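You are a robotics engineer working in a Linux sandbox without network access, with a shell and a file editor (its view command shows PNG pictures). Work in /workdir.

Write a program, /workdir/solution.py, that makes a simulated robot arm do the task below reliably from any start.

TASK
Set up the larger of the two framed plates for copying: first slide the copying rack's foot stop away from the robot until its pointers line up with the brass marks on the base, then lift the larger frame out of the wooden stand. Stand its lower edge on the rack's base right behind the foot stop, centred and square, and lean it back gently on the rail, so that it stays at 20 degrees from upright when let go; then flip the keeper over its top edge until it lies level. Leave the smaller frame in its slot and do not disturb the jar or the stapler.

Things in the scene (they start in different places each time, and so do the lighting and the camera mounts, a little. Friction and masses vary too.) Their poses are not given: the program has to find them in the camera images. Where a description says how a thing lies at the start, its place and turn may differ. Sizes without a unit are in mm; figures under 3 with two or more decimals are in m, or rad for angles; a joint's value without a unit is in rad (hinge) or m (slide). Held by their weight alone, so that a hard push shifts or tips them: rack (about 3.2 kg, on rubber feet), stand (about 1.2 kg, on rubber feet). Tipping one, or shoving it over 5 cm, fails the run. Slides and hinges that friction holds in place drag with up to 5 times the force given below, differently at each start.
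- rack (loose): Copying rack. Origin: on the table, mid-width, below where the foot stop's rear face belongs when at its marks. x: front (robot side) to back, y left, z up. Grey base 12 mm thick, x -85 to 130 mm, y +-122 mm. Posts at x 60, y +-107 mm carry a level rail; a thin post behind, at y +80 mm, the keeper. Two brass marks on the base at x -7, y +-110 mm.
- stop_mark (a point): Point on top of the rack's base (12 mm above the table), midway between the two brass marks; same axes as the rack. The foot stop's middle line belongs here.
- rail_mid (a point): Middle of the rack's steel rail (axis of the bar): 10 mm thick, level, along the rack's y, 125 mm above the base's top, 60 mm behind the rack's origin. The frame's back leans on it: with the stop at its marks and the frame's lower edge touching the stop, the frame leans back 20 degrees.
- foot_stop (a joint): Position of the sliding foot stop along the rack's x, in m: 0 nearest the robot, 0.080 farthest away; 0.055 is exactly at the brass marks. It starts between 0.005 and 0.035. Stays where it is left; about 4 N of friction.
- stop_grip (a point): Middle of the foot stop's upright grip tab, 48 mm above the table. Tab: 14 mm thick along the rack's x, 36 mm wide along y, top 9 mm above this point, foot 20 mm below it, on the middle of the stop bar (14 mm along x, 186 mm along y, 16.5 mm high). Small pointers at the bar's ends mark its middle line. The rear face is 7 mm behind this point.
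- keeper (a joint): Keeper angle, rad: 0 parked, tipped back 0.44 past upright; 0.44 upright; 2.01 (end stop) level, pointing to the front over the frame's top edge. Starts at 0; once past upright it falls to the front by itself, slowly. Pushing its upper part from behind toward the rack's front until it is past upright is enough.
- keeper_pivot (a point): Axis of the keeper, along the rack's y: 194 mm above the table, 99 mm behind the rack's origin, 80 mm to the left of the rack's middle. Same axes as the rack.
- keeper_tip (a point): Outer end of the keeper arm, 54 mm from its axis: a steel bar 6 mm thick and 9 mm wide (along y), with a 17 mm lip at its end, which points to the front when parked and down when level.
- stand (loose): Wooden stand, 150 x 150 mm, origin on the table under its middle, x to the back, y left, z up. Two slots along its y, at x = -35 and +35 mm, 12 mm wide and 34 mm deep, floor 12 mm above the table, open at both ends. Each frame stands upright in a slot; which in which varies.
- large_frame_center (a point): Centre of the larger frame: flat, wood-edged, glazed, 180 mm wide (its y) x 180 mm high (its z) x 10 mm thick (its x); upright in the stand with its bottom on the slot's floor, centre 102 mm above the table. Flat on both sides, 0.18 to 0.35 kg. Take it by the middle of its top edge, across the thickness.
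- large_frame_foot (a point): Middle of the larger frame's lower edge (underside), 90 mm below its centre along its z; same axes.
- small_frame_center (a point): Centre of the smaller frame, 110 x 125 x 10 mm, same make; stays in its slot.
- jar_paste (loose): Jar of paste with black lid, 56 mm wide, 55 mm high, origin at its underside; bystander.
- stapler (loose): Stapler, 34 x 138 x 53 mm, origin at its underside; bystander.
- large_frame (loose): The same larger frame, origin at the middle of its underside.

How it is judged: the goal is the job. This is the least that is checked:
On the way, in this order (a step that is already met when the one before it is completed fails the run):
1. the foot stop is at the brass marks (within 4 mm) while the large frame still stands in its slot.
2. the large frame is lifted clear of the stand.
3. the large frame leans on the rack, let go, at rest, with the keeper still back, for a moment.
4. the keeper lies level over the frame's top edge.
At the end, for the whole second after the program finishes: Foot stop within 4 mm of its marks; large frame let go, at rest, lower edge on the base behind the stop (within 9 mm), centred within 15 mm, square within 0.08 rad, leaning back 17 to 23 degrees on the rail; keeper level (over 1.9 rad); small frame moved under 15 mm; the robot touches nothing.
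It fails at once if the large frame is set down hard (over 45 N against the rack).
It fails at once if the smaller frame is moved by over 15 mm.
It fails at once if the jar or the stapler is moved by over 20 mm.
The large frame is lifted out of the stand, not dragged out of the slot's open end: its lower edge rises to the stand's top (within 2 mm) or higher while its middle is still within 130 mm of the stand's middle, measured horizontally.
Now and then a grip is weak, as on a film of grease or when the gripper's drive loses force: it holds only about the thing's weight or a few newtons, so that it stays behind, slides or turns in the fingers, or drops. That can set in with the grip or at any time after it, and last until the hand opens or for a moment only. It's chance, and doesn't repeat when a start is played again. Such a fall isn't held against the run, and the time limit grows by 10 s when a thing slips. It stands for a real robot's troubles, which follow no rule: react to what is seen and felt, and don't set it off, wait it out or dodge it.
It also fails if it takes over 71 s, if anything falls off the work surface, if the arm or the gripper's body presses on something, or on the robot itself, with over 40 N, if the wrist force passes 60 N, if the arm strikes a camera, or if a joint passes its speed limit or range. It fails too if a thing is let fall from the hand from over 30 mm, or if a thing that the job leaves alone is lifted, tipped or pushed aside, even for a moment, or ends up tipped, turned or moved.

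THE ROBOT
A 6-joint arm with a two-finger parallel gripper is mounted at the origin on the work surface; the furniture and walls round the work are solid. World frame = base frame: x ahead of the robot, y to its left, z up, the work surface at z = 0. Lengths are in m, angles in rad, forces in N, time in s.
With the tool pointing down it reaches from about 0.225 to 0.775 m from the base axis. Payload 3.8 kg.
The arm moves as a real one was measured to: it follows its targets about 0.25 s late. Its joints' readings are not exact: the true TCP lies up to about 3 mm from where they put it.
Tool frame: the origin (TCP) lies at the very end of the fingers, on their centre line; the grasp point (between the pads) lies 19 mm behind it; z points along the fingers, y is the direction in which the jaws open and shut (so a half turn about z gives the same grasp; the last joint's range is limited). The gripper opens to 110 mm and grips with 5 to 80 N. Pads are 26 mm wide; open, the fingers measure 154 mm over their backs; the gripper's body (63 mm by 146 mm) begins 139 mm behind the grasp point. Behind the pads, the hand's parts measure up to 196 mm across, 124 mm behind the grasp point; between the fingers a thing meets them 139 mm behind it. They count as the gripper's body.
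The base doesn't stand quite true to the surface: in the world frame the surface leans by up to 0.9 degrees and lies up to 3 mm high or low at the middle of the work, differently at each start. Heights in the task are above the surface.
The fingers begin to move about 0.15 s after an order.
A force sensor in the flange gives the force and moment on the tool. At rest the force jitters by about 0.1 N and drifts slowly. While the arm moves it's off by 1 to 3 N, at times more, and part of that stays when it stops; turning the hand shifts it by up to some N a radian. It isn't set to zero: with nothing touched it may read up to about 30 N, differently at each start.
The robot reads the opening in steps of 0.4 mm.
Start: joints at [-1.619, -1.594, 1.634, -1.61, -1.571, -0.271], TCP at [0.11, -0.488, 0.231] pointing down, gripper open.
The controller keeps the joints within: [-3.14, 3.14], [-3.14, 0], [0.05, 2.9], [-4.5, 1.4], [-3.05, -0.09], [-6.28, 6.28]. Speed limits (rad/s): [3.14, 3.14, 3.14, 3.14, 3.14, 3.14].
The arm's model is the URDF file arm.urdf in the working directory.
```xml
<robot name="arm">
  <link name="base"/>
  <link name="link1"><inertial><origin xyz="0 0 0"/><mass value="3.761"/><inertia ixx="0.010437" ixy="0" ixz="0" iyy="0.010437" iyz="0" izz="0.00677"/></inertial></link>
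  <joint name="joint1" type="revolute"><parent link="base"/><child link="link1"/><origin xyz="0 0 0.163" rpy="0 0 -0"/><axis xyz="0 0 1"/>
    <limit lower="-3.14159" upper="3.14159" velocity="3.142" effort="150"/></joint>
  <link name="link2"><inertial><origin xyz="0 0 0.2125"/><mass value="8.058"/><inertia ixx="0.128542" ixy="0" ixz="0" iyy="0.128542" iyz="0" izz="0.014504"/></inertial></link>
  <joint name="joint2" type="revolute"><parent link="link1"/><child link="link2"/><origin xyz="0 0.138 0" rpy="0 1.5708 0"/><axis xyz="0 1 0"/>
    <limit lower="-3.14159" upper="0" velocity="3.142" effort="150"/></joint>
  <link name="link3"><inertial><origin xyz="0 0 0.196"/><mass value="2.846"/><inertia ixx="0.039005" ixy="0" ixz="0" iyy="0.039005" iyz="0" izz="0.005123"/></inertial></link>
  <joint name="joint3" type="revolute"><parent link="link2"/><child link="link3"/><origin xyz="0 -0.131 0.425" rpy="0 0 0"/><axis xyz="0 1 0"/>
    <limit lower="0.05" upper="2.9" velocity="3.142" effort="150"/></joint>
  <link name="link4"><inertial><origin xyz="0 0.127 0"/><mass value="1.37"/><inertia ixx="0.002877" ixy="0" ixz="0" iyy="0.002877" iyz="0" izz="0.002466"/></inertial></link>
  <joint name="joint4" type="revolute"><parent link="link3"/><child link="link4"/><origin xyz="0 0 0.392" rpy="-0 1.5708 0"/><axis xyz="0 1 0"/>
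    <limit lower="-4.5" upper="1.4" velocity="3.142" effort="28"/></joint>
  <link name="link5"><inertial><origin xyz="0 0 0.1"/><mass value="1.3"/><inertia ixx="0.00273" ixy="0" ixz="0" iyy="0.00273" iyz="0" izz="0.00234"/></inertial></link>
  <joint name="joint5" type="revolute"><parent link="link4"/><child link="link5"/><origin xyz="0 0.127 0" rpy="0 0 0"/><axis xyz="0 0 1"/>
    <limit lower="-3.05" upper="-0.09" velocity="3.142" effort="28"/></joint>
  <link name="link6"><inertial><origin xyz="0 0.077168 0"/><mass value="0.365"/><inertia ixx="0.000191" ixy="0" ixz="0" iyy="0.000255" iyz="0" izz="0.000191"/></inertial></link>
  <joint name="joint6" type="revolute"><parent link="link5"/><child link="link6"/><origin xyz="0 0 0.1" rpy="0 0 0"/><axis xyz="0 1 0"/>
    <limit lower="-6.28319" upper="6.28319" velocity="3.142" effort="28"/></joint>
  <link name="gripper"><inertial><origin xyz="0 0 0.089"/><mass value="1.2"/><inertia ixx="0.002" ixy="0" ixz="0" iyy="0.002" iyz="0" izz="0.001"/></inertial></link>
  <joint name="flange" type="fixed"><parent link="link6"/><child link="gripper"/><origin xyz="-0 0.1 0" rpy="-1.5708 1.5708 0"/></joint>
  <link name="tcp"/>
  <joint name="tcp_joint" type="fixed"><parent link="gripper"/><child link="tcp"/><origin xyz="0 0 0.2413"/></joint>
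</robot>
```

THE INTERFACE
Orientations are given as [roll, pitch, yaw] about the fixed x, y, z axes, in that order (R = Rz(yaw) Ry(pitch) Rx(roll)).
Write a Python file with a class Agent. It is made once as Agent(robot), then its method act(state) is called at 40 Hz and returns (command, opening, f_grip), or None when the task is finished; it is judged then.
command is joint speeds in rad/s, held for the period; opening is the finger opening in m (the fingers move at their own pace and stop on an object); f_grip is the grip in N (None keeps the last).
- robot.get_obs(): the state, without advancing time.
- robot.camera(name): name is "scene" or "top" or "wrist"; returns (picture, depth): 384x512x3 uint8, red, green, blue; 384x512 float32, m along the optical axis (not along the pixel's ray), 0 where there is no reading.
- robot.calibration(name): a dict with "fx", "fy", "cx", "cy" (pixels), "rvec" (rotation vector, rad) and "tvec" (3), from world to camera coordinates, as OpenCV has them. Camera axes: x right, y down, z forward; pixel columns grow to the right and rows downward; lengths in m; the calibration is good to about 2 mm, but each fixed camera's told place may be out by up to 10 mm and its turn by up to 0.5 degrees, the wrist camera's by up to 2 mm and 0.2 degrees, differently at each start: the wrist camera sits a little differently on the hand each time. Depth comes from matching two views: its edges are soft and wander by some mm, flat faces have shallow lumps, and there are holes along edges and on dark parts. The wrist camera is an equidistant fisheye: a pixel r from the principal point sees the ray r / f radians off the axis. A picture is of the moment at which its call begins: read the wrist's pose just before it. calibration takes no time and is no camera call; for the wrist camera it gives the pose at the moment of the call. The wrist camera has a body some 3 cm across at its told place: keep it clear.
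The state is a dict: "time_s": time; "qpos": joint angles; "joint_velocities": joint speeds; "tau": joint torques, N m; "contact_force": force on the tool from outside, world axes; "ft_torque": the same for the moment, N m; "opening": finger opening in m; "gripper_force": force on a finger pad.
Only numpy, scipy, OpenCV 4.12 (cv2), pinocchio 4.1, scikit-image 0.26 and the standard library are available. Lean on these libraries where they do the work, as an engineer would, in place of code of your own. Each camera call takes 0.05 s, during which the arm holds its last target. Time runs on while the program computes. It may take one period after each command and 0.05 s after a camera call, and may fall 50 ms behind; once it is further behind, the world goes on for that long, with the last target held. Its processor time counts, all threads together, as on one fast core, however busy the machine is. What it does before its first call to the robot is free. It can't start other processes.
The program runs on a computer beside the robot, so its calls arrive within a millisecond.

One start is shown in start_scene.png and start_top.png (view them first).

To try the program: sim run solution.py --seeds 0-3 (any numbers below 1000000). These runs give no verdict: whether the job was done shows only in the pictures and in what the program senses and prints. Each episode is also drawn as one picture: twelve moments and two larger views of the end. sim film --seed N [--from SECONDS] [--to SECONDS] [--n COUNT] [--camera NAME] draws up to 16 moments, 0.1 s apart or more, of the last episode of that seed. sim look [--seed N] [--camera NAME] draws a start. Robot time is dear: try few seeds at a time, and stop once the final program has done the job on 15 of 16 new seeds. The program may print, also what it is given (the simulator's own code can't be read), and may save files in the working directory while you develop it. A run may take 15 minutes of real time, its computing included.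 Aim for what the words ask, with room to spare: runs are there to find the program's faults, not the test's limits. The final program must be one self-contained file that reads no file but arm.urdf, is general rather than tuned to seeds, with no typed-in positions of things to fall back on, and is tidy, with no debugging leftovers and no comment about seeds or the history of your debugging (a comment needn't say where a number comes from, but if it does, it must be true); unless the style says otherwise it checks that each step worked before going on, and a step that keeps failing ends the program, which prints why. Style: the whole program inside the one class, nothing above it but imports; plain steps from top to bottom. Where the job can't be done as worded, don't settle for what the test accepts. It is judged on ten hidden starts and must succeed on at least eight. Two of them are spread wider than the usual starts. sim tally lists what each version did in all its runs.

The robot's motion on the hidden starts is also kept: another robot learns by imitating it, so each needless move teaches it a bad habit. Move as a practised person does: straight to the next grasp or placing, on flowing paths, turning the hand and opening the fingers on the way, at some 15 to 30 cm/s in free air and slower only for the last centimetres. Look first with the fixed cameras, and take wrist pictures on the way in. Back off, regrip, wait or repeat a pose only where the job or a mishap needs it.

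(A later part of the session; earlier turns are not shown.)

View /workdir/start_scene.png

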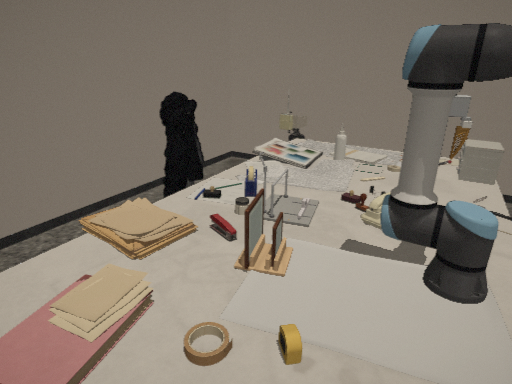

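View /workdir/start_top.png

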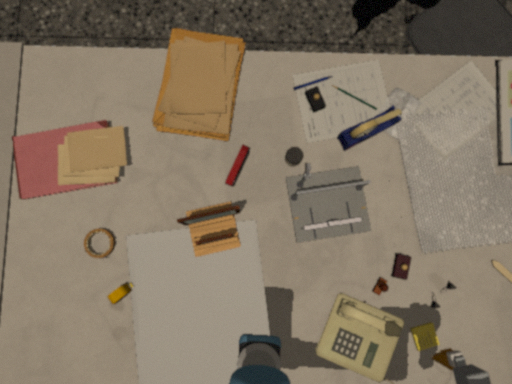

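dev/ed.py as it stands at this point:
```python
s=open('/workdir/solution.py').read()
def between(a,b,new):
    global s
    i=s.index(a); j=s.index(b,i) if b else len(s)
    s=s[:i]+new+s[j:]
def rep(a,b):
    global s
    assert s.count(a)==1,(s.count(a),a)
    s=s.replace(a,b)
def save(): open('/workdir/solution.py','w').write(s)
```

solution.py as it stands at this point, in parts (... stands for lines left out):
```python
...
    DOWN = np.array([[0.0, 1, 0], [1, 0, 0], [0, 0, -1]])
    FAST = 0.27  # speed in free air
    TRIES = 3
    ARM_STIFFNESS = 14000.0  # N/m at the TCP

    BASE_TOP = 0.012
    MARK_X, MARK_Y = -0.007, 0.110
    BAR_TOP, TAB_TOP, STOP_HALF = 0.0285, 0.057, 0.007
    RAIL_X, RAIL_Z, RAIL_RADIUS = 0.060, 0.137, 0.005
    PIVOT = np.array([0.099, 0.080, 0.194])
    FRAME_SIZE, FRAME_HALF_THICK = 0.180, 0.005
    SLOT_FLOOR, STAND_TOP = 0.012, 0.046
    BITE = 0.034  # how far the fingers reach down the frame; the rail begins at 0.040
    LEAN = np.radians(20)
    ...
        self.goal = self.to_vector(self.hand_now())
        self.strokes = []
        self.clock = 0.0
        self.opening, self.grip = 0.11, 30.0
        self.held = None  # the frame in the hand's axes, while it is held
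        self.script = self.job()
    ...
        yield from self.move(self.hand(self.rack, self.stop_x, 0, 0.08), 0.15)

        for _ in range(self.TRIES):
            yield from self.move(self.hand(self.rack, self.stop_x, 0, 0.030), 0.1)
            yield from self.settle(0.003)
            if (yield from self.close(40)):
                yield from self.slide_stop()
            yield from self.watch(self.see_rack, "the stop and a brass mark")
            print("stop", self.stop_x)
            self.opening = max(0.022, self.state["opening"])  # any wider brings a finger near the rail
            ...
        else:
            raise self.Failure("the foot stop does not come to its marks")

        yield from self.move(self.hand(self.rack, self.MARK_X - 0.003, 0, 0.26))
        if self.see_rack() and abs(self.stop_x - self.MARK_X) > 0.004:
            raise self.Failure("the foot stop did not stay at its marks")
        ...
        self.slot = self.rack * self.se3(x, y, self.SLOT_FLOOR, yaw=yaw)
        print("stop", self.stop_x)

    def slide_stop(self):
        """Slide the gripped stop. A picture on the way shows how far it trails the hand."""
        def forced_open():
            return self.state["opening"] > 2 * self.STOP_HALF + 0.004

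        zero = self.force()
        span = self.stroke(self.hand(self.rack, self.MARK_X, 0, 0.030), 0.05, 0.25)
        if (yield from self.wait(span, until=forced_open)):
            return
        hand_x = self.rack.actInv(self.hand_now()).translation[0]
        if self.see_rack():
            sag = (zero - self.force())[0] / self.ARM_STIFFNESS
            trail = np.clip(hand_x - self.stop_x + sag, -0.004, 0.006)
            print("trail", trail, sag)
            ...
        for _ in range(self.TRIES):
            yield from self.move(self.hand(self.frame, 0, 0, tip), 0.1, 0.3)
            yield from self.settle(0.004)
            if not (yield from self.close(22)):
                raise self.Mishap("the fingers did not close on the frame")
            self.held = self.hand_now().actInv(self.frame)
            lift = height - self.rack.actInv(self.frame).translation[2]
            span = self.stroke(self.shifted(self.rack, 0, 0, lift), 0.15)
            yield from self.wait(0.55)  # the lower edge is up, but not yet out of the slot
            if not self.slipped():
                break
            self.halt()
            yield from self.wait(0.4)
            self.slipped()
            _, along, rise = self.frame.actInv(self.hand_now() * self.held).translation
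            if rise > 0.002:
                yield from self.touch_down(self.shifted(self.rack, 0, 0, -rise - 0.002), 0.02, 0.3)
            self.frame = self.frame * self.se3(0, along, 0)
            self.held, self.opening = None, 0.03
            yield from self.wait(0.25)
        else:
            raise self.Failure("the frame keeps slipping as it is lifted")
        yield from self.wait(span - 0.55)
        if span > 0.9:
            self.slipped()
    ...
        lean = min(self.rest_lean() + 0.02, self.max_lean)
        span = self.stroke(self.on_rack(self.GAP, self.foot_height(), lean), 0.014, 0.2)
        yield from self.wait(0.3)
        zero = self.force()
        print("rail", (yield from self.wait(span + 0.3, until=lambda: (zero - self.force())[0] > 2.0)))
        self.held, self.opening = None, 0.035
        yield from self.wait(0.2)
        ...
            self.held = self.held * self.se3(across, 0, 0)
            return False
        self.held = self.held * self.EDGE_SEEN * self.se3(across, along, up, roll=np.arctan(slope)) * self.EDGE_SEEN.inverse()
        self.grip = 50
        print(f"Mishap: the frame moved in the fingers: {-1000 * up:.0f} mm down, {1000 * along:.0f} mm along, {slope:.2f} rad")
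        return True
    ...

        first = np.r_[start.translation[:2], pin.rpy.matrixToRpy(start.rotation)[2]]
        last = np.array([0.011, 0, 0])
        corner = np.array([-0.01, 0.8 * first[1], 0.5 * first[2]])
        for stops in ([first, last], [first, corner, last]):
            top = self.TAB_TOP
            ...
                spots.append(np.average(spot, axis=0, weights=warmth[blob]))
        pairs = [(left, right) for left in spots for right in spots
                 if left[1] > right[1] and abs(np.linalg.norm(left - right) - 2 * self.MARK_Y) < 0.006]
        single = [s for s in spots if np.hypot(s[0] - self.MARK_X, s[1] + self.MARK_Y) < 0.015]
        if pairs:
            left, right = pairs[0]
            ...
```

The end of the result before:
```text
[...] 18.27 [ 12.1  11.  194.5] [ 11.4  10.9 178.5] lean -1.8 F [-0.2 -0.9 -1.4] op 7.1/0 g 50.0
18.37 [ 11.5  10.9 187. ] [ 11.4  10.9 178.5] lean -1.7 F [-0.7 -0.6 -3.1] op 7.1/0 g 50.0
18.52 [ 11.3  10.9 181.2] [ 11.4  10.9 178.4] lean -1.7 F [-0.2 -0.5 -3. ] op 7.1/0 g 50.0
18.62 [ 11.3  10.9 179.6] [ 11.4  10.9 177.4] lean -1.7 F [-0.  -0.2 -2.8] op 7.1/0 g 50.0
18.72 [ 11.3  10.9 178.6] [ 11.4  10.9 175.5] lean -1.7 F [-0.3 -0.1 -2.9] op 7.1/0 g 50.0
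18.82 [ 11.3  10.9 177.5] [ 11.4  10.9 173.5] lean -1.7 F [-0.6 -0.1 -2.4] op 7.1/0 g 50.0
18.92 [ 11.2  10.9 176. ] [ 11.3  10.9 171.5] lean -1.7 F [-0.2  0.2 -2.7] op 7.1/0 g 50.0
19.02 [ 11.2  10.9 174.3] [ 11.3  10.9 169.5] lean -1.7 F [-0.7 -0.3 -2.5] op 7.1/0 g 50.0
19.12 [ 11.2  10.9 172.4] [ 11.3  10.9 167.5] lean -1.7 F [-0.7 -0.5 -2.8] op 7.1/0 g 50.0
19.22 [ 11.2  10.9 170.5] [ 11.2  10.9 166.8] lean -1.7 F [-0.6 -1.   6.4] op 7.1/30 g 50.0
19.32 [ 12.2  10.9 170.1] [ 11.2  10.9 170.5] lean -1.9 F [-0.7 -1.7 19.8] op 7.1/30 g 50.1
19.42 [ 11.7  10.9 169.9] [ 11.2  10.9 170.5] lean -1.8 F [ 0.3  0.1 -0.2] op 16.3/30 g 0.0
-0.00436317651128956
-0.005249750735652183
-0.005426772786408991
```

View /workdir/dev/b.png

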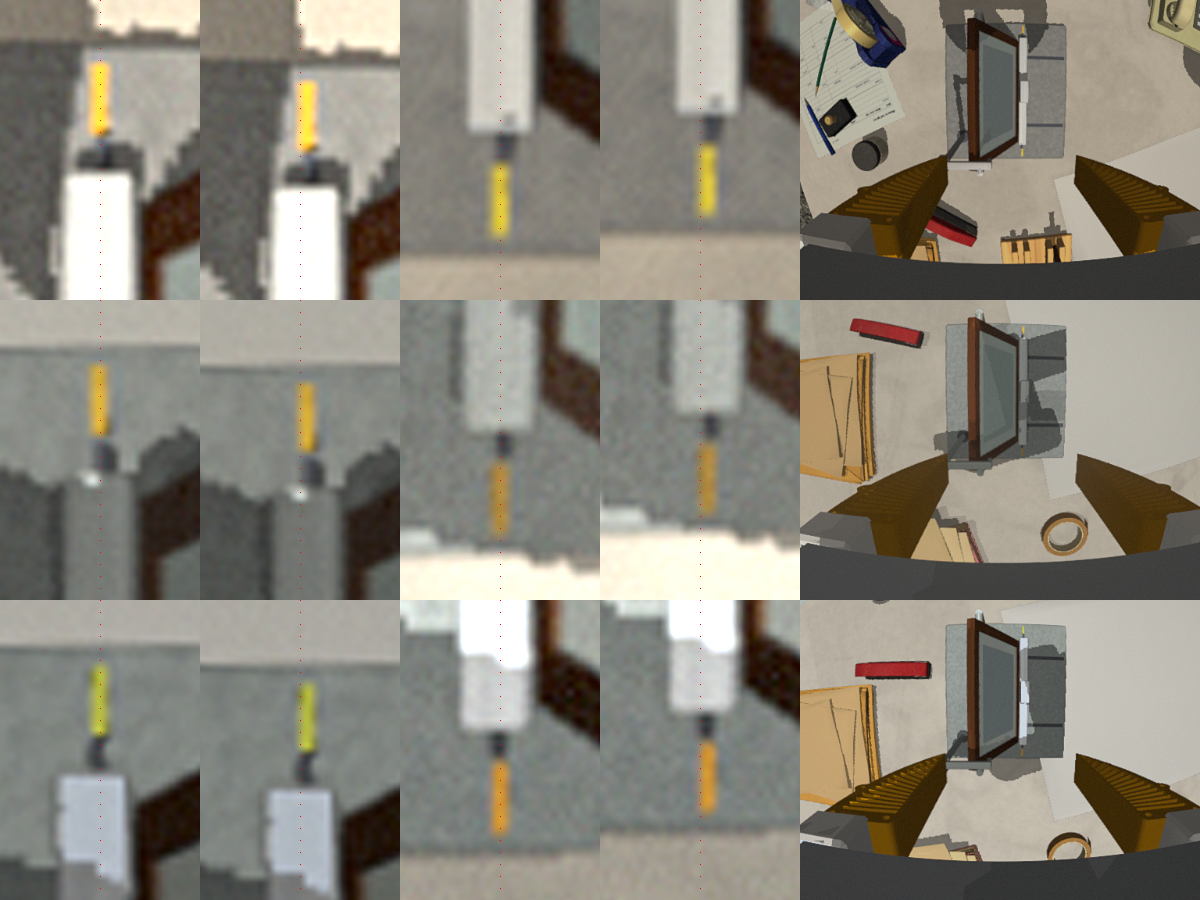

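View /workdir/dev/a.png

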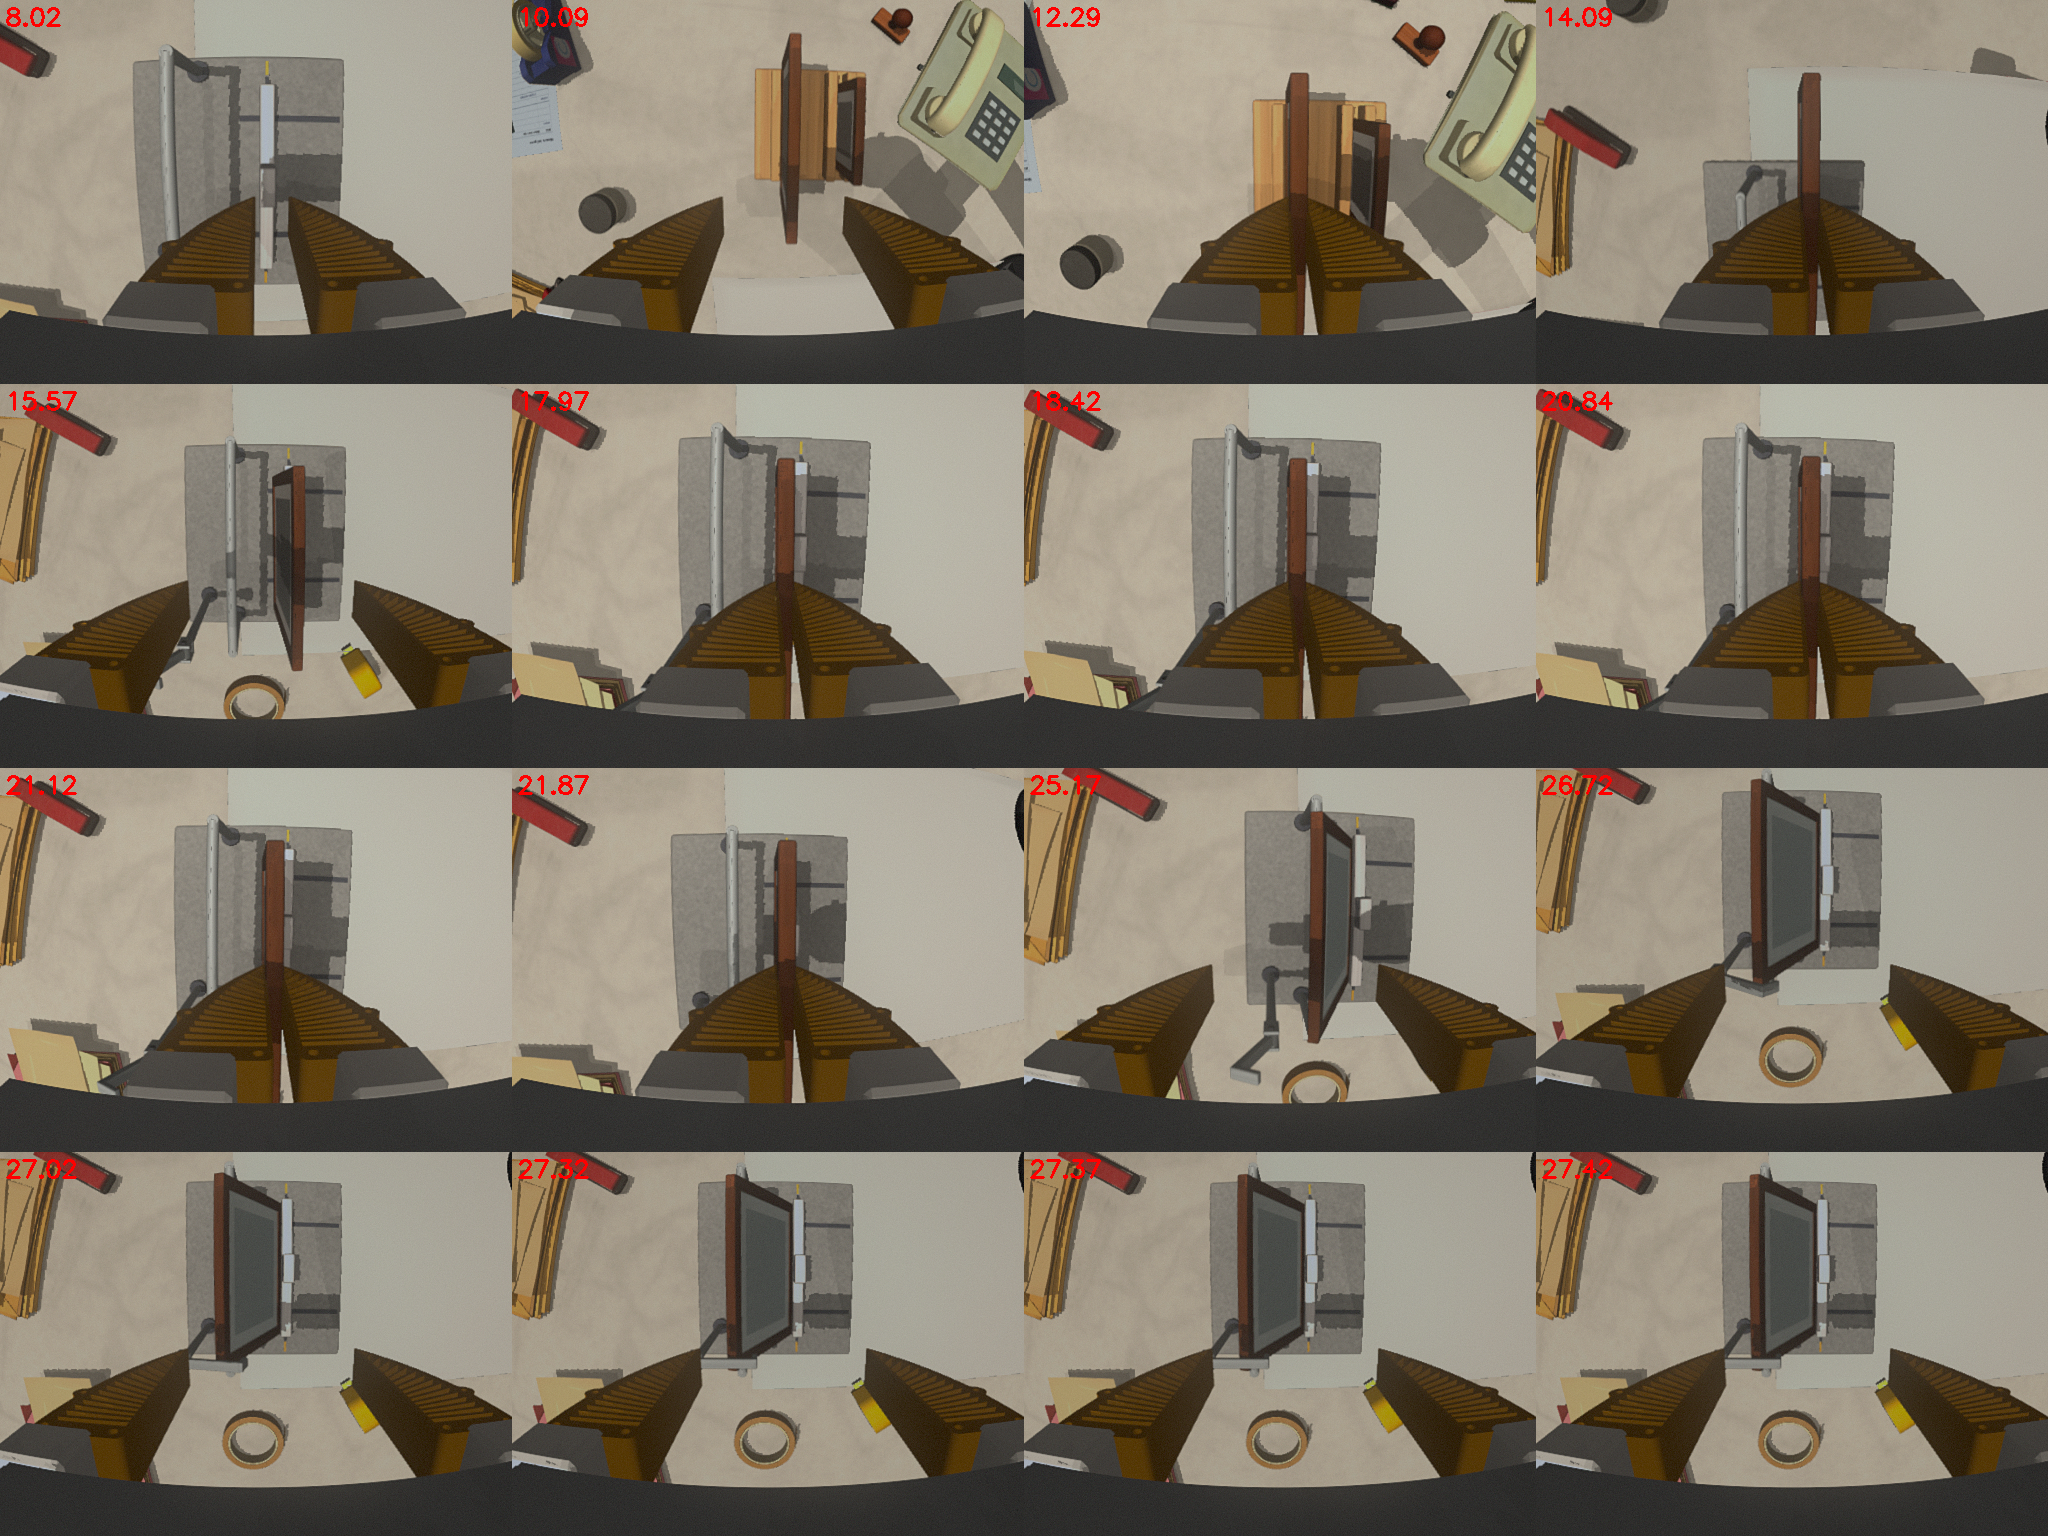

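```bash
cd /workdir/dev; cat > edit7.py <<'E'
from ed import *
import re,ed
rep('''            if (yield from self.close(40)):
                yield from self.slide_stop()
''','''            unloaded = self.force()
            if (yield from self.close(self.TAB_GRIP)):
                yield from self.slide_stop(unloaded)
''')
rep('def slide_stop(self):','def slide_stop(self, unloaded):')
rep('''        zero = self.force()
        span = self.stroke(self.hand(self.rack, self.MARK_X, 0, 0.030)''','''        span = self.stroke(self.hand(self.rack, self.MARK_X, 0, 0.030)''')
rep('sag = (zero - self.force())','sag = (unloaded - self.force())')
ed.s=ed.s.replace(', 0, 0.030)',', 0, self.TAB_HOLD)')
rep('''    RAIL_X, RAIL_Z''','''    TAB_HOLD = 0.030  # height of the fingertips when they hold the stop's tab
    RAIL_X, RAIL_Z''')
rep('''    ARM_STIFFNESS''','''    TAB_GRIP, FRAME_GRIP, FIRM_GRIP = 40.0, 22.0, 50.0
    ARM_STIFFNESS''')
rep('self.close(22)','self.close(self.FRAME_GRIP)')
rep('self.grip = 50','self.grip = self.FIRM_GRIP')
rep('0.11, 30.0','0.11, self.TAB_GRIP')
rep('SLOT_FLOOR, STAND_TOP = 0.012, 0.046','SLOT_FLOOR = 0.012')
rep('''            yield from self.wait(0.55)  # the lower edge is up, but not yet out of the slot
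            if not self.slipped():
                break
''','''            if (yield from self.wait(0.45, until=lambda: self.state["gripper_force"] < self.FRAME_GRIP / 2)):
                print("Mishap: the grip has gone weak")
            elif not self.slipped():  # the lower edge is up by now, but still in the slot
                break
''')
rep('span - 0.55','span - 0.45')
rep('-rise - 0.002), 0.02, 0.3)','-rise - 0.001), 0.015, 0.3)')
rep('self.MARK_X - 0.003, 0, 0.26)','self.MARK_X - 0.003, 0, 0.275)')
rep('corner = np.array([-0.01, 0.8 * first[1], 0.5 * first[2]])','corner = np.array([-0.01, np.copysign(0.23, first[1]), 0.3 * first[2]])')
rep('s[1] + self.MARK_Y) < 0.015]','s[1] + self.MARK_Y) < 0.03]')
rep('print("rail", (yield from self.wait(span + 0.3, until=lambda: (zero - self.force())[0] > 2.0)))','yield from self.wait(span + 0.3, until=lambda: (zero - self.force())[0] > 2.0)')
ed.s=re.sub(r'\n *print\("(stop|trail|route|lift)",.*','',ed.s)
save()
E
python3 edit7.py; cat ../solution.py
```

```text
import cv2
import numpy as np
import pinocchio as pin
from scipy import ndimage


class Agent:
    """Sets the foot stop, leans the large frame on the copying rack and flips the keeper.

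    The steps are generators: each `yield` is one control period. Poses are pinocchio SE3.
    A frame's pose has its origin in the middle of its lower edge.
    """

    DT = 0.025
    # Hand pointing down, jaws along a thing's x, wrist camera on the thing's right.
    DOWN = np.array([[0.0, 1, 0], [1, 0, 0], [0, 0, -1]])
    FAST = 0.27  # speed in free air
    TRIES = 3
    TAB_GRIP, FRAME_GRIP, FIRM_GRIP = 40.0, 22.0, 50.0
    ARM_STIFFNESS = 14000.0  # N/m at the TCP

    BASE_TOP = 0.012
    MARK_X, MARK_Y = -0.007, 0.110
    BAR_TOP, TAB_TOP, STOP_HALF = 0.0285, 0.057, 0.007
    TAB_HOLD = 0.030  # height of the fingertips when they hold the stop's tab
    RAIL_X, RAIL_Z, RAIL_RADIUS = 0.060, 0.137, 0.005
    PIVOT = np.array([0.099, 0.080, 0.194])
    FRAME_SIZE, FRAME_HALF_THICK = 0.180, 0.005
    SLOT_FLOOR = 0.012
    BITE = 0.034  # how far the fingers reach down the frame; the rail begins at 0.040
    LEAN = np.radians(20)
    GAP = 0.0005  # aimed at between the stop and the frame
    EDGE_SEEN = pin.SE3(np.eye(3), np.array([0, -0.055, FRAME_SIZE]))  # the held top edge, below the camera

    class Failure(Exception):
        """A step cannot be done; the program ends."""

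    class Mishap(Exception):
        """The frame is not where it should be and has to be taken again."""

    def __init__(self, robot):
        cv2.setNumThreads(1)
        self.model = pin.buildModelFromUrdf("arm.urdf")
        self.data = self.model.createData()
        self.tcp = self.model.getFrameId("tcp")
        self.robot = robot
        self.rays = {name: self.pixel_rays(name) for name in ("top", "scene", "wrist")}
        self.state = robot.get_obs()
        self.q = np.array(self.state["qpos"])
        self.goal = self.to_vector(self.hand_now())
        self.strokes = []
        self.clock = 0.0
        self.opening, self.grip = 0.11, self.TAB_GRIP
        self.held = None  # the frame in the hand's axes, while it is held
        self.script = self.job()

    def act(self, state):
        self.state = state
        try:
            next(self.script)
        except StopIteration:
            return None
        except self.Failure as why:
            print(f"Giving up: {why}")
            return None
        self.clock += self.DT
        speed = (self.ik(self.to_pose(self.target())) - self.q) / self.DT
        speed /= max(1.0, np.abs(speed).max() / 2.2)
        self.q = self.q + speed * self.DT
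        return speed, self.opening, self.grip

    # ---------------------------------------------------------------- the job

    def job(self):
        self.survey()
        yield from self.set_stop()
        yield from self.find_frame_in_stand()
        for _ in range(self.TRIES):
            try:
                if not self.stands_well():
                    yield from self.take_frame()
                    yield from self.carry_frame()
                    yield from self.stand_frame()
                    yield from self.lean_frame()
                yield from self.check_frame()
                break
            except self.Mishap as what:
                print(f"Mishap: {what}")
                yield from self.find_frame_again()
        else:
            raise self.Failure("the frame could not be set on the rack")
        yield from self.flip_keeper()
        yield from self.check_result()

    def set_stop(self):
        """Grip the stop's tab, slide it to the marks, let go and rise."""
        self.opening = 0.09
        yield from self.move(self.hand(self.rack, -0.03, 0, 0.24))
        self.stroke(self.hand(self.rack, -0.03, 0, 0.15), 0.15)
        yield from self.wait(0.45)
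        yield from self.watch(lambda: self.see_rack() == 2, "the rack's brass marks")
        self.opening = 0.04
        yield from self.move(self.hand(self.rack, self.stop_x, 0, 0.08), 0.15)

        for _ in range(self.TRIES):
            yield from self.move(self.hand(self.rack, self.stop_x, 0, self.TAB_HOLD), 0.1)
            yield from self.settle(0.003)
            unloaded = self.force()
            if (yield from self.close(self.TAB_GRIP)):
                yield from self.slide_stop(unloaded)
            yield from self.watch(self.see_rack, "the stop and a brass mark")
            self.opening = max(0.022, self.state["opening"])  # any wider brings a finger near the rail
            yield from self.wait(0.15)
            if abs(self.stop_x - self.MARK_X) < 0.002:
                break
            print(f"Mishap: the stop is {1000 * (self.stop_x - self.MARK_X):.1f} mm off its marks")
            yield from self.wait(0.2)
        else:
            raise self.Failure("the foot stop does not come to its marks")

        yield from self.move(self.hand(self.rack, self.MARK_X - 0.003, 0, 0.275))
        if self.see_rack() and abs(self.stop_x - self.MARK_X) > 0.004:
            raise self.Failure("the foot stop did not stay at its marks")
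        # The rack and the stand are on the same surface, whose lean is now known.
        yaw = pin.rpy.matrixToRpy(self.rack.actInv(self.slot).rotation)[2]
        x, y, _ = self.rack.actInv(self.slot).translation
        self.slot = self.rack * self.se3(x, y, self.SLOT_FLOOR, yaw=yaw)

    def slide_stop(self, unloaded):
        """Slide the gripped stop. A picture on the way shows how far it trails the hand."""
        def forced_open():
            return self.state["opening"] > 2 * self.STOP_HALF + 0.004

        span = self.stroke(self.hand(self.rack, self.MARK_X, 0, self.TAB_HOLD), 0.05, 0.25)
        if (yield from self.wait(span, until=forced_open)):
            return
        hand_x = self.rack.actInv(self.hand_now()).translation[0]
        if self.see_rack():
            sag = (unloaded - self.force())[0] / self.ARM_STIFFNESS
            trail = np.clip(hand_x - self.stop_x + sag, -0.004, 0.006)
            self.stroke(self.hand(self.rack, self.MARK_X + trail, 0, self.TAB_HOLD), 0.05, 0.2)
        yield from self.wait(0.75, until=forced_open)

    def find_frame_in_stand(self):
        """Go over the large frame and measure it on the way down."""
        def whole_edge_seen():
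            seen = self.see_frame(self.frame, self.see_things())
            if not seen:
                self.stroke(self.hand(self.frame, 0, 0.02, 0.225), 0.1)
            return seen

        self.frame, self.opening = self.slot, 0.08
        yield from self.move(self.hand(self.frame, 0, 0.02, 0.25))  # a little left: the camera is on the right
        self.stroke(self.hand(self.frame, 0, 0.02, 0.225), 0.1)
        yield from self.wait(0.35)
        yield from self.watch(whole_edge_seen, "the large frame upright in the stand")

    def take_frame(self):
        """Grip the middle of the top edge and lift. If the frame slips at once, set it back and grip afresh."""
        tip = self.FRAME_SIZE - self.BITE
        if self.is_on_rack():
            rail = self.frame.actInv(self.rack * self.se3(self.RAIL_X, 0, self.RAIL_Z))
            tip = max(tip, rail.translation[2] + 0.009)
            if tip > self.FRAME_SIZE - 0.012:
                raise self.Failure("too little of the frame stands above the rail to grip it")
        self.route, height = self.plan_route()
        self.opening = 0.04
        yield from self.move(self.hand(self.frame, 0, 0, 0.20), 0.12, 0.3)

        for _ in range(self.TRIES):
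            yield from self.move(self.hand(self.frame, 0, 0, tip), 0.1, 0.3)
            yield from self.settle(0.004)
            if not (yield from self.close(self.FRAME_GRIP)):
                raise self.Mishap("the fingers did not close on the frame")
            self.held = self.hand_now().actInv(self.frame)
            lift = height - self.rack.actInv(self.frame).translation[2]
            span = self.stroke(self.shifted(self.rack, 0, 0, lift), 0.15)
            if (yield from self.wait(0.45, until=lambda: self.state["gripper_force"] < self.FRAME_GRIP / 2)):
                print("Mishap: the grip has gone weak")
            elif not self.slipped():  # the lower edge is up by now, but still in the slot
                break
            self.halt()
            yield from self.wait(0.4)
            self.slipped()
            _, along, rise = self.frame.actInv(self.hand_now() * self.held).translation
            if rise > 0.002:
                yield from self.touch_down(self.shifted(self.rack, 0, 0, -rise - 0.001), 0.015, 0.3)
            self.frame = self.frame * self.se3(0, along, 0)
            self.held, self.opening = None, 0.03
            yield from self.wait(0.25)
        else:
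            raise self.Failure("the frame keeps slipping as it is lifted")
        yield from self.wait(span - 0.45)
        if span > 0.9:
            self.slipped()

    def carry_frame(self):
        """Carry the frame over the rack and lower it, leaning, to just above its place."""
        for place in self.route:
            yield from self.move(place * self.held.inverse())
        if self.slipped():
            yield from self.move(self.route[-1] * self.held.inverse(), 0.1)
        self.max_lean = self.reachable_lean()
        yield from self.move(self.on_rack(0.005, 0.020, min(0.26, self.max_lean)), 0.15)
        yield from self.wait(0.15)
        if self.slipped():
            self.halt()

    def stand_frame(self):
        """Feel the lower edge down onto the base, right behind the stop."""
        lean = min(0.31, self.max_lean)
        for _ in range(self.TRIES):
            if not (yield from self.touch_down(self.on_rack(self.GAP, 0.003, lean), 0.028, 0.05)):
                yield from self.touch_down(self.on_rack(self.GAP, -0.004, lean), 0.009, 0.4)
            if self.foot_height() < 0.003 or (self.slipped() and self.foot_height() < 0.003):
                return
            print(f"Mishap: a touch {1000 * self.foot_height():.0f} mm above the base")
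            yield from self.move(self.on_rack(0.005, self.foot_height() + 0.003, min(0.28, lean)), 0.03, 0.25)
            yield from self.wait(0.3)
        raise self.Failure("the frame's lower edge does not reach the rack's base")

    def lean_frame(self):
        """Tip the frame about its lower edge until the rail is felt, let go and withdraw."""
        lean = min(self.rest_lean() + 0.02, self.max_lean)
        span = self.stroke(self.on_rack(self.GAP, self.foot_height(), lean), 0.014, 0.2)
        yield from self.wait(0.3)
        zero = self.force()
        yield from self.wait(span + 0.3, until=lambda: (zero - self.force())[0] > 2.0)
        self.held, self.opening = None, 0.035
        yield from self.wait(0.2)
        yield from self.withdraw()

    def withdraw(self):
        """Draw the open fingers off the frame, turning them toward upright."""
        yield from self.move(self.to_pose(self.goal) * self.se3(0, 0, -0.055, roll=-0.45 * self.goal[4]), 0.15, 0.3)

    def check_frame(self):
        """On the way to the keeper, make sure that the frame stands as it should."""
        self.opening = 0.11
        x, y, z = self.PIVOT
        yield from self.move(self.hand(self.rack, x - 0.012, 0.02, z + 0.028), 0.15, 0.3)
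        yield from self.move(self.hand(self.rack, x - 0.012, y, z + 0.028), 0.13, 0.3)
        if not self.see_leaning_frame():
            raise self.Mishap("the frame is not seen leaning on the rack")
        if not self.stands_well():
            raise self.Mishap(f"the frame stands badly: {self.describe_stance()}")

    def find_frame_again(self):
        """Let go, and look for the frame at the place nearer to where it left the hand."""
        self.held, self.opening = None, max(0.035, self.opening)
        self.halt()
        yield from self.wait(0.3)
        here = self.hand_now().translation
        at_rack = np.linalg.norm((here - self.rack.translation)[:2]) < np.linalg.norm((here - self.slot.translation)[:2])
        if here[2] < self.rack.translation[2] + 0.21:
            yield from self.withdraw()
        if at_rack:
            self.opening = 0.11
            yield from self.move(self.hand(self.rack, 0.03, 0.02, 0.26))
            yield from self.settle(0.01)
            yield from self.watch(self.see_leaning_frame, "the frame standing where it can be taken again")
        else:
            yield from self.find_frame_in_stand()

    def flip_keeper(self):
        """With the open hand round the keeper, draw it past upright with the rear finger."""
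        x, y, z = self.PIVOT
        for attempt in range(self.TRIES):
            if attempt:
                yield from self.move(self.hand(self.rack, x - 0.012, y, z + 0.08), 0.15)
                yield from self.move(self.hand(self.rack, x - 0.012, y, z + 0.028), 0.1)
                yield from self.settle(0.005)
            yield from self.move(self.hand(self.rack, x - 0.067, y, z + 0.028), 0.08, 0.3)
            yield from self.wait(0.1)
            yield from self.move(self.hand(self.rack, x - 0.075, y - 0.02, z + 0.08), 0.12, 0.3)
            for _ in range(12):
                yield from self.wait(0.25)
                if self.see_keeper() > 1.95:
                    return
            print("Mishap: the keeper has not come level")
        raise self.Failure("the keeper does not come level")

    def check_result(self):
        yield from self.watch(self.see_leaning_frame, "the frame on the rack at the end")
        self.see_rack()
        result = f"stop {1000 * (self.stop_x - self.MARK_X):+.1f} mm from its marks, {self.describe_stance()}"
        if abs(self.stop_x - self.MARK_X) > 0.004 or not self.stands_well():
            raise self.Failure(f"something has shifted: {result}")
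        print(f"Done: keeper level, {result}")

    # ---------------------------------------------------------------- feeling

    def force(self):
        return self.state["contact_force"] @ self.rack.rotation

    def close(self, force):
        """Shut the fingers until they stop. Returns whether there is something between them."""
        self.opening, self.grip = 0.0, force
        yield from self.wait(0.2)
        for _ in range(20):
            before = self.state["opening"]
            yield from self.wait(0.05)
            if before < 0.02 and abs(before - self.state["opening"]) < 0.0005:
                break
        return 0.005 < self.state["opening"] < 0.018

    def touch_down(self, pose, speed, linger):
        """Move toward `pose` until the held frame is felt to stand. Returns whether it was."""
        recent = [self.force()[2]] * 4

        def stands():
            recent.append(self.force()[2])
            return recent[-1] - np.median(recent[-24:]) > 2.8

        return (yield from self.wait(self.stroke(pose, speed, 0.25) + linger, until=stands))

    def slipped(self):
        """Look at the held frame. If it has moved in the fingers, note where to and grip harder."""
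        edge = self.see_held_edge()
        if edge is None:
< truncated lines 321-409 >
...   for stops in ([first, last], [first, corner, last]):
            top = self.TAB_TOP
            for x, y, yaw in np.vstack([np.linspace(a, b, 20) for a, b in zip(stops, stops[1:])]):
                under = (np.abs(self.local(self.se3(x, y, 0, yaw=yaw), things)[:, :2]) < [0.04, 0.12]).all(1)
                top = things[under, 2].max(initial=top)
            if top < 0.2:  # otherwise go round the keeper
                break
        return [self.rack * self.se3(x, y, top + 0.04, yaw=yaw) for x, y, yaw in stops[1:]], top + 0.04

    # ---------------------------------------------------------------- seeing

    def pixel_rays(self, name):
        """Every pixel's ray in camera axes, scaled to unit depth."""
        cal = self.robot.calibration(name)
        v, u = np.mgrid[:384, :512]
        x, y = (u - cal["cx"]) / cal["fx"], (v - cal["cy"]) / cal["fy"]
        if name == "wrist":
            angle = np.maximum(np.hypot(x, y), 1e-9)
            x, y = x * np.tan(angle) / angle, y * np.tan(angle) / angle
        return np.dstack([x, y, np.ones_like(x)])

    def look(self, name):
        """Take a picture: colours, each pixel's world point (NaN if none), camera and hand pose."""
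        hand = self.fk(self.robot.get_obs()["qpos"])
        cal = self.robot.calibration(name)
        picture, depth = self.robot.camera(name)
        if name == "top":  # thin upright things read as holes from above: fill in the nearest rim
            nearest = cv2.erode(np.where(depth > 0, depth, np.float32(9)), np.ones((5, 5), np.uint8))
            depth = np.where(depth > 0, depth, nearest)
        camera = pin.SE3(pin.exp3(np.array(cal["rvec"])), np.array(cal["tvec"])).inverse()
        points = self.rays[name] * np.where(depth > 0, depth, np.nan)[..., None]
        points = points.reshape(-1, 3) @ camera.rotation.T + camera.translation
        return picture, points, camera, hand

    @staticmethod
    def fit_plane(points, bands):
        """Robust z = a x + b y + c, refitted to the points within each band in turn."""
        A = np.c_[points[:, :2], np.ones(len(points))]
        plane = np.array([0, 0, np.median(points[:, 2])])
        for band in bands:
            near = np.abs(A @ plane - points[:, 2]) < band
            plane = np.linalg.lstsq(A[near], points[near, 2], rcond=None)[0]
        return plane

    def survey(self):
        """Find the stand and the rack roughly, in height maps from the fixed cameras."""
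        cell, corner, shape = 0.004, np.array([0.1, -0.6]), np.array([200, 300])
        top, side = np.zeros(shape), np.zeros(shape)
        for name, height in (("top", top), ("scene", side)):
            points = self.look(name)[1]
            index = (points[:, :2] - corner) / cell
            keep = ((index >= 0) & (index < shape)).all(1) & (points[:, 2] > -0.05)
            points, index = points[keep], index[keep].astype(int)
            table = self.fit_plane(points[::10], (0.02, 0.01, 0.006))
            np.maximum.at(height, tuple(index.T), points[:, 2] - points[:, :2] @ table[:2] - table[2])
        both = np.maximum(top, side)
        cells = np.dstack([corner + cell * (np.moveaxis(np.indices(shape), 0, -1) + 0.5), top])
        allowed = ndimage.distance_transform_edt(top < 0.29) * cell > 0.04  # not the arm

        def gaps(height, low, high):
            """Each cell's distance to the nearest cell within a band of heights."""
            band = allowed & (height > low) & (height < high)
            return np.minimum(ndimage.distance_transform_edt(~band) * cell, 0.025)

        def line(x, half):
            return np.linspace([x, -half], [x, half], 11)

        def search(parts):
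            """Best (mean gap, pose) for a model of (gaps, points) parts, centred on the first part."""
            centres = cells[parts[0][0] < 0.009][:, :2]
            best = (np.inf, None)
            for yaw in np.arange(-1.3, 1.31, 0.04):
                turn = pin.rpy.rpyToMatrix(0, 0, yaw)[:2, :2]
                costs = []
                for gap, model in parts:
                    index = ((centres[:, None] + model @ turn.T - corner) / cell).astype(int).clip(0, shape - 1)
                    costs.append(gap[index[..., 0], index[..., 1]])
                cost = np.hstack(costs).mean(1)
                if cost.min(initial=np.inf) < best[0]:
                    best = (cost.min(), self.se3(*centres[cost.argmin()], 0, yaw=yaw))
            return best

        large = [(gaps(top, 0.11, 0.215), line(0, 0.09)), (gaps(both, 0.152, 0.215), line(0, 0.09))]
        small = gaps(top, 0.09, 0.15)
        (cost, edge), other = min(((search(large + [(small, line(x, 0.05))]), x) for x in (-0.07, 0.07)), key=lambda fit: fit[0][0])
        if cost > 0.008:
            raise self.Failure("the fixed cameras do not show the two frames in the stand")
        self.slot = edge * self.se3(0, 0, self.SLOT_FLOOR)
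        self.clutter = cells[allowed & (top > self.TAB_TOP)]

        allowed &= (np.abs(self.local(edge, cells)[..., :2] - [other / 2, 0]) > [0.06, 0.11]).any(-1)
        keeper = np.tile([0.045, 0.08], (3, 1))
        cost, rail = search([(gaps(top, 0.09, 0.16), line(0, 0.11)), (gaps(both, 0.155, 0.27), keeper)])
        if cost > 0.008:
            raise self.Failure("the fixed cameras do not show the rack")
        self.rack = rail * self.se3(-self.RAIL_X, 0, 0)

    def see_rack(self):
        """Refine the rack from its base and brass marks, and measure the stop. Returns the marks seen."""
        picture, world, camera, _ = self.look("wrist")
        x, y, z = self.local(self.rack, world).T
        base = np.flatnonzero((np.abs(x + 0.005) < 0.06) & (np.abs(y) < 0.10) & (np.abs(z - self.BASE_TOP) < 0.025))[::3]
        if len(base) < 300:
            return 0
        a, b, c = self.fit_plane(np.c_[x[base], y[base], z[base]], (0.008, 0.004, 0.002))
        rack = self.rack * self.se3(0, 0, c - self.BASE_TOP, roll=np.arctan(b), lean=-np.arctan(a))

        red, green, blue = np.moveaxis(picture.astype(np.float32), 2, 0)
        warmth = ((red - blue) / (red + green + blue + 30)).ravel()
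        warmth -= np.median(warmth[base])
        near = (np.abs(x - self.MARK_X) < 0.04) & (np.abs(np.abs(y) - self.MARK_Y) < 0.045)
        near &= np.abs(z - a * x - b * y - c) < 0.005
        labels, count = ndimage.label((near & (warmth > 0.09)).reshape(picture.shape[:2]), np.ones((3, 3)))
        pixels = np.flatnonzero(labels)
        eye = rack.actInv(camera)
        spots = []
        for label in range(1, count + 1):
            blob = pixels[labels.ravel()[pixels] == label]
            rays = self.rays["wrist"].reshape(-1, 3)[blob] @ eye.rotation.T
            spot = eye.translation + rays * ((self.BASE_TOP - eye.translation[2]) / rays[:, 2:])
            if len(blob) >= 4 and np.ptp(spot[:, 0]) < 0.009 and 0.006 < np.ptp(spot[:, 1]) < 0.025:
                spots.append(np.average(spot, axis=0, weights=warmth[blob]))
        pairs = [(left, right) for left in spots for right in spots
                 if left[1] > right[1] and abs(np.linalg.norm(left - right) - 2 * self.MARK_Y) < 0.006]
        single = [s for s in spots if np.hypot(s[0] - self.MARK_X, s[1] + self.MARK_Y) < 0.03]
        if pairs:
            left, right = pairs[0]
            yaw = np.arctan2(right[0] - left[0], left[1] - right[1])
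            rack = rack * self.se3(*(left + right)[:2] / 2, 0, yaw=yaw) * self.se3(-self.MARK_X, 0, 0)
        elif single:
            rack = rack * self.se3(single[0][0] - self.MARK_X, 0, 0)
        else:
            return 0

        x, y, z = self.local(rack, world).T
        bar = (np.abs(z - self.BAR_TOP) < 0.004) & (np.abs(x + 0.02) < 0.06) & (np.abs(np.abs(y) - 0.058) < 0.028)
        if bar.sum() < 60:
            return 0
        bar &= np.abs(x - np.median(x[bar])) < 0.010
        front, rear = np.percentile(x[bar], [10, 90])
        rear = min(rear, front + 1.5 * self.STOP_HALF)  # a frame behind the bar blurs into it
        self.rack, self.stop_x = rack, (front + rear) / 2
        return 2 if pairs else 1

    def see_things(self):
        """World points from the wrist camera, without the hand's own."""
        _, world, _, hand = self.look("wrist")
        x, y, z = self.local(hand, world).T
        fingers = (z < 0.008) & (np.abs(y) > self.state["opening"] / 2 - 0.006) & (np.abs(x) < 0.025)
        return world[(z > -0.09) & ~fingers]

    def see_frame(self, guess, world):
        """Refine a guess of the standing frame from its top edge. Returns whether all of it was seen."""
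        points = self.local(guess, world)
        x, y, z = points.T
        edge = points[(np.abs(x) < 0.04) & (np.abs(y) < 0.13) & (np.abs(z - self.FRAME_SIZE) < 0.02)]
        if len(edge) < 100:
            return False
        edge = edge[np.abs(edge[:, 2] - np.percentile(edge[:, 2], 70)) < 0.004]
        dx, dy, x, y = cv2.fitLine(edge[:, :2] * 1000, cv2.DIST_HUBER, 0, 0.01, 0.001).ravel().astype(float)
        line = self.se3(x / 1000, y / 1000, np.median(edge[:, 2]), yaw=-np.arctan(dx / dy))
        edge = self.local(line, edge)
        right, left = np.percentile(edge[np.abs(edge[:, 0]) < 0.008, 1], [0.3, 99.7])
        self.frame = guess * line * self.se3(0, (left + right) / 2, -self.FRAME_SIZE)
        return abs(left - right - self.FRAME_SIZE) < 0.013

    def see_leaning_frame(self):
        """Find the frame on the rack from its front face and top edge. Returns whether it was found."""
        world = self.see_things()
        x, y, z = self.local(self.rack, world).T
        face = (z > 0.07) & (z < 0.165) & (np.abs(y) < 0.075) & (np.abs(x - 0.01) < 0.07)
        face &= np.hypot(x - self.RAIL_X, z - self.RAIL_Z) > 0.008
        if face.sum() < 400:
            return False
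        nominal = np.tan(self.LEAN)
        slope, skew, foot = self.fit_plane(np.c_[z - self.BASE_TOP, y, x - nominal * (z - self.BASE_TOP)][face], (0.03, 0.01, 0.004, 0.002))
        guess = self.se3(foot, 0, self.BASE_TOP, lean=np.arctan(slope + nominal), yaw=-np.arctan(skew))
        guess = self.rack * guess * self.se3(self.FRAME_HALF_THICK, 0, 0)
        if not self.see_frame(guess, world[np.abs(self.local(guess, world)[:, 0]) < 0.012]):
            return False
        self.frame = guess * self.se3(0, *guess.actInv(self.frame).translation[1:])
        return True

    def see_held_edge(self):
        """Offset of the held frame's top edge from where it is thought to be: across, along, up, slope."""
        _, world, _, hand = self.look("wrist")
        x, y, z = self.local(hand * self.held * self.EDGE_SEEN, world).T
        beside_fingers = self.local(hand, world)[:, 0] < -0.022
        edge = beside_fingers & (np.abs(x) < 0.008) & (np.abs(y) < 0.075) & (z > -0.06) & (z < 0.045)
        core = edge & (np.abs(x) < 0.003)
        for band in (0.02, 0.008, 0.003, 0.003):
            if core.sum() < 100:
                return None
            slope, up = np.polyfit(y[core], z[core], 1)
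            off = np.abs(z - up - slope * y)
            core = edge & (np.abs(x) < 0.003) & (off < band)
        end = np.percentile(y[core], 0.5) - 0.002  # depth rounds the corner off
        along = end * np.hypot(1, slope) + self.FRAME_SIZE / 2 + self.EDGE_SEEN.translation[1]
        return np.percentile(x[edge & (off < 0.003)], [5, 95]).mean(), along, up, slope

    def see_keeper(self):
        """The keeper's angle, once it points to the front (0 before)."""
        x, y, z = (self.local(self.rack, self.see_things()) - self.PIVOT).T
        arm = (np.abs(y) < 0.006) & (x < -0.01) & (z > -0.005) & (np.abs(np.hypot(x, z) - 0.04) < 0.012)
        if arm.sum() < 20:
            return 0.0
        return 0.44 + np.median(np.arctan2(-x[arm], z[arm] - 0.003))

    def watch(self, see, what):
        """Take pictures, while the hand goes on, until `see` succeeds."""
        for _ in range(6):
            if see():
                return
            yield from self.wait(0.15)
        raise self.Failure(f"the wrist camera does not show {what}")

    # ---------------------------------------------------------------- moving

    def fk(self, q):
        pin.framesForwardKinematics(self.model, self.data, np.asarray(q))
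        return self.data.oMf[self.tcp].copy()

    def ik(self, pose, rounds=3):
        q = self.q.copy()
        for _ in range(rounds):
            error = pin.log6(self.fk(q).actInv(pose)).vector
            J = pin.computeFrameJacobian(self.model, self.data, q, self.tcp)
            q += J.T @ np.linalg.solve(J @ J.T + 1e-4 * np.eye(6), error)
            q[2] = max(q[2], 0.1)  # keep the elbow bent
        return q

    def hand_now(self):
        return self.fk(self.state["qpos"])

    def to_vector(self, pose):
        """Hand pose as x, y, z and roll, pitch, yaw away from pointing down."""
        return np.r_[pose.translation, pin.rpy.matrixToRpy(pose.rotation @ self.DOWN)]

    def to_pose(self, vector):
        return self.hand(self.se3(*vector), 0, 0, 0)

    def target(self):
        """The goal less what is left of each stroke. Strokes that overlap round the corners."""
        def ramped(t, ramp):
            u = min(max(t / ramp, 0), 1)
            return ramp * (u ** 3 - u ** 4 / 2) + max(t - ramp, 0)

        self.strokes = [s for s in self.strokes if self.clock < s[0] + s[1] + s[2]]
        vector = self.goal.copy()
        for start, span, ramp, step in self.strokes:
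            t = self.clock - start
            vector -= step * (1 - (ramped(t, ramp) - ramped(t - span, ramp)) / span)
        return vector

    def stroke(self, pose, speed, ramp=0.4):
        """Start a straight stroke from the last goal to `pose`. Returns the time until it brakes."""
        step = self.to_vector(pose) - self.goal
        span = max(np.linalg.norm(step[:3]) / speed, np.linalg.norm(step[3:]) / 0.9, ramp / 2)
        self.strokes.append((self.clock, span, ramp, step))
        self.goal = self.goal + step
        return span

    def move(self, pose, speed=FAST, ramp=0.4):
        yield from self.wait(self.stroke(pose, speed, ramp))

    def halt(self):
        """Stay where the hand is now, which is short of its target."""
        self.goal, self.strokes = self.target(), []
        self.stroke(self.hand_now(), self.FAST, 0.05)

    def wait(self, seconds, until=None):
        """Let the strokes run. Halts and returns True if `until` comes true."""
        for _ in range(round(seconds / self.DT)):
            yield
            if self.held is not None and self.state["opening"] < 0.003:
                raise self.Mishap("the frame has slipped out of the fingers")
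            if until and until():
                self.halt()
                return True
        return False

    def settle(self, tolerance):
        """Wait until the hand is within `tolerance` of its goal, or for 1.5 s."""
        for _ in range(60):
            if np.linalg.norm(self.hand_now().translation - self.goal[:3]) < tolerance:
                return
            yield
```

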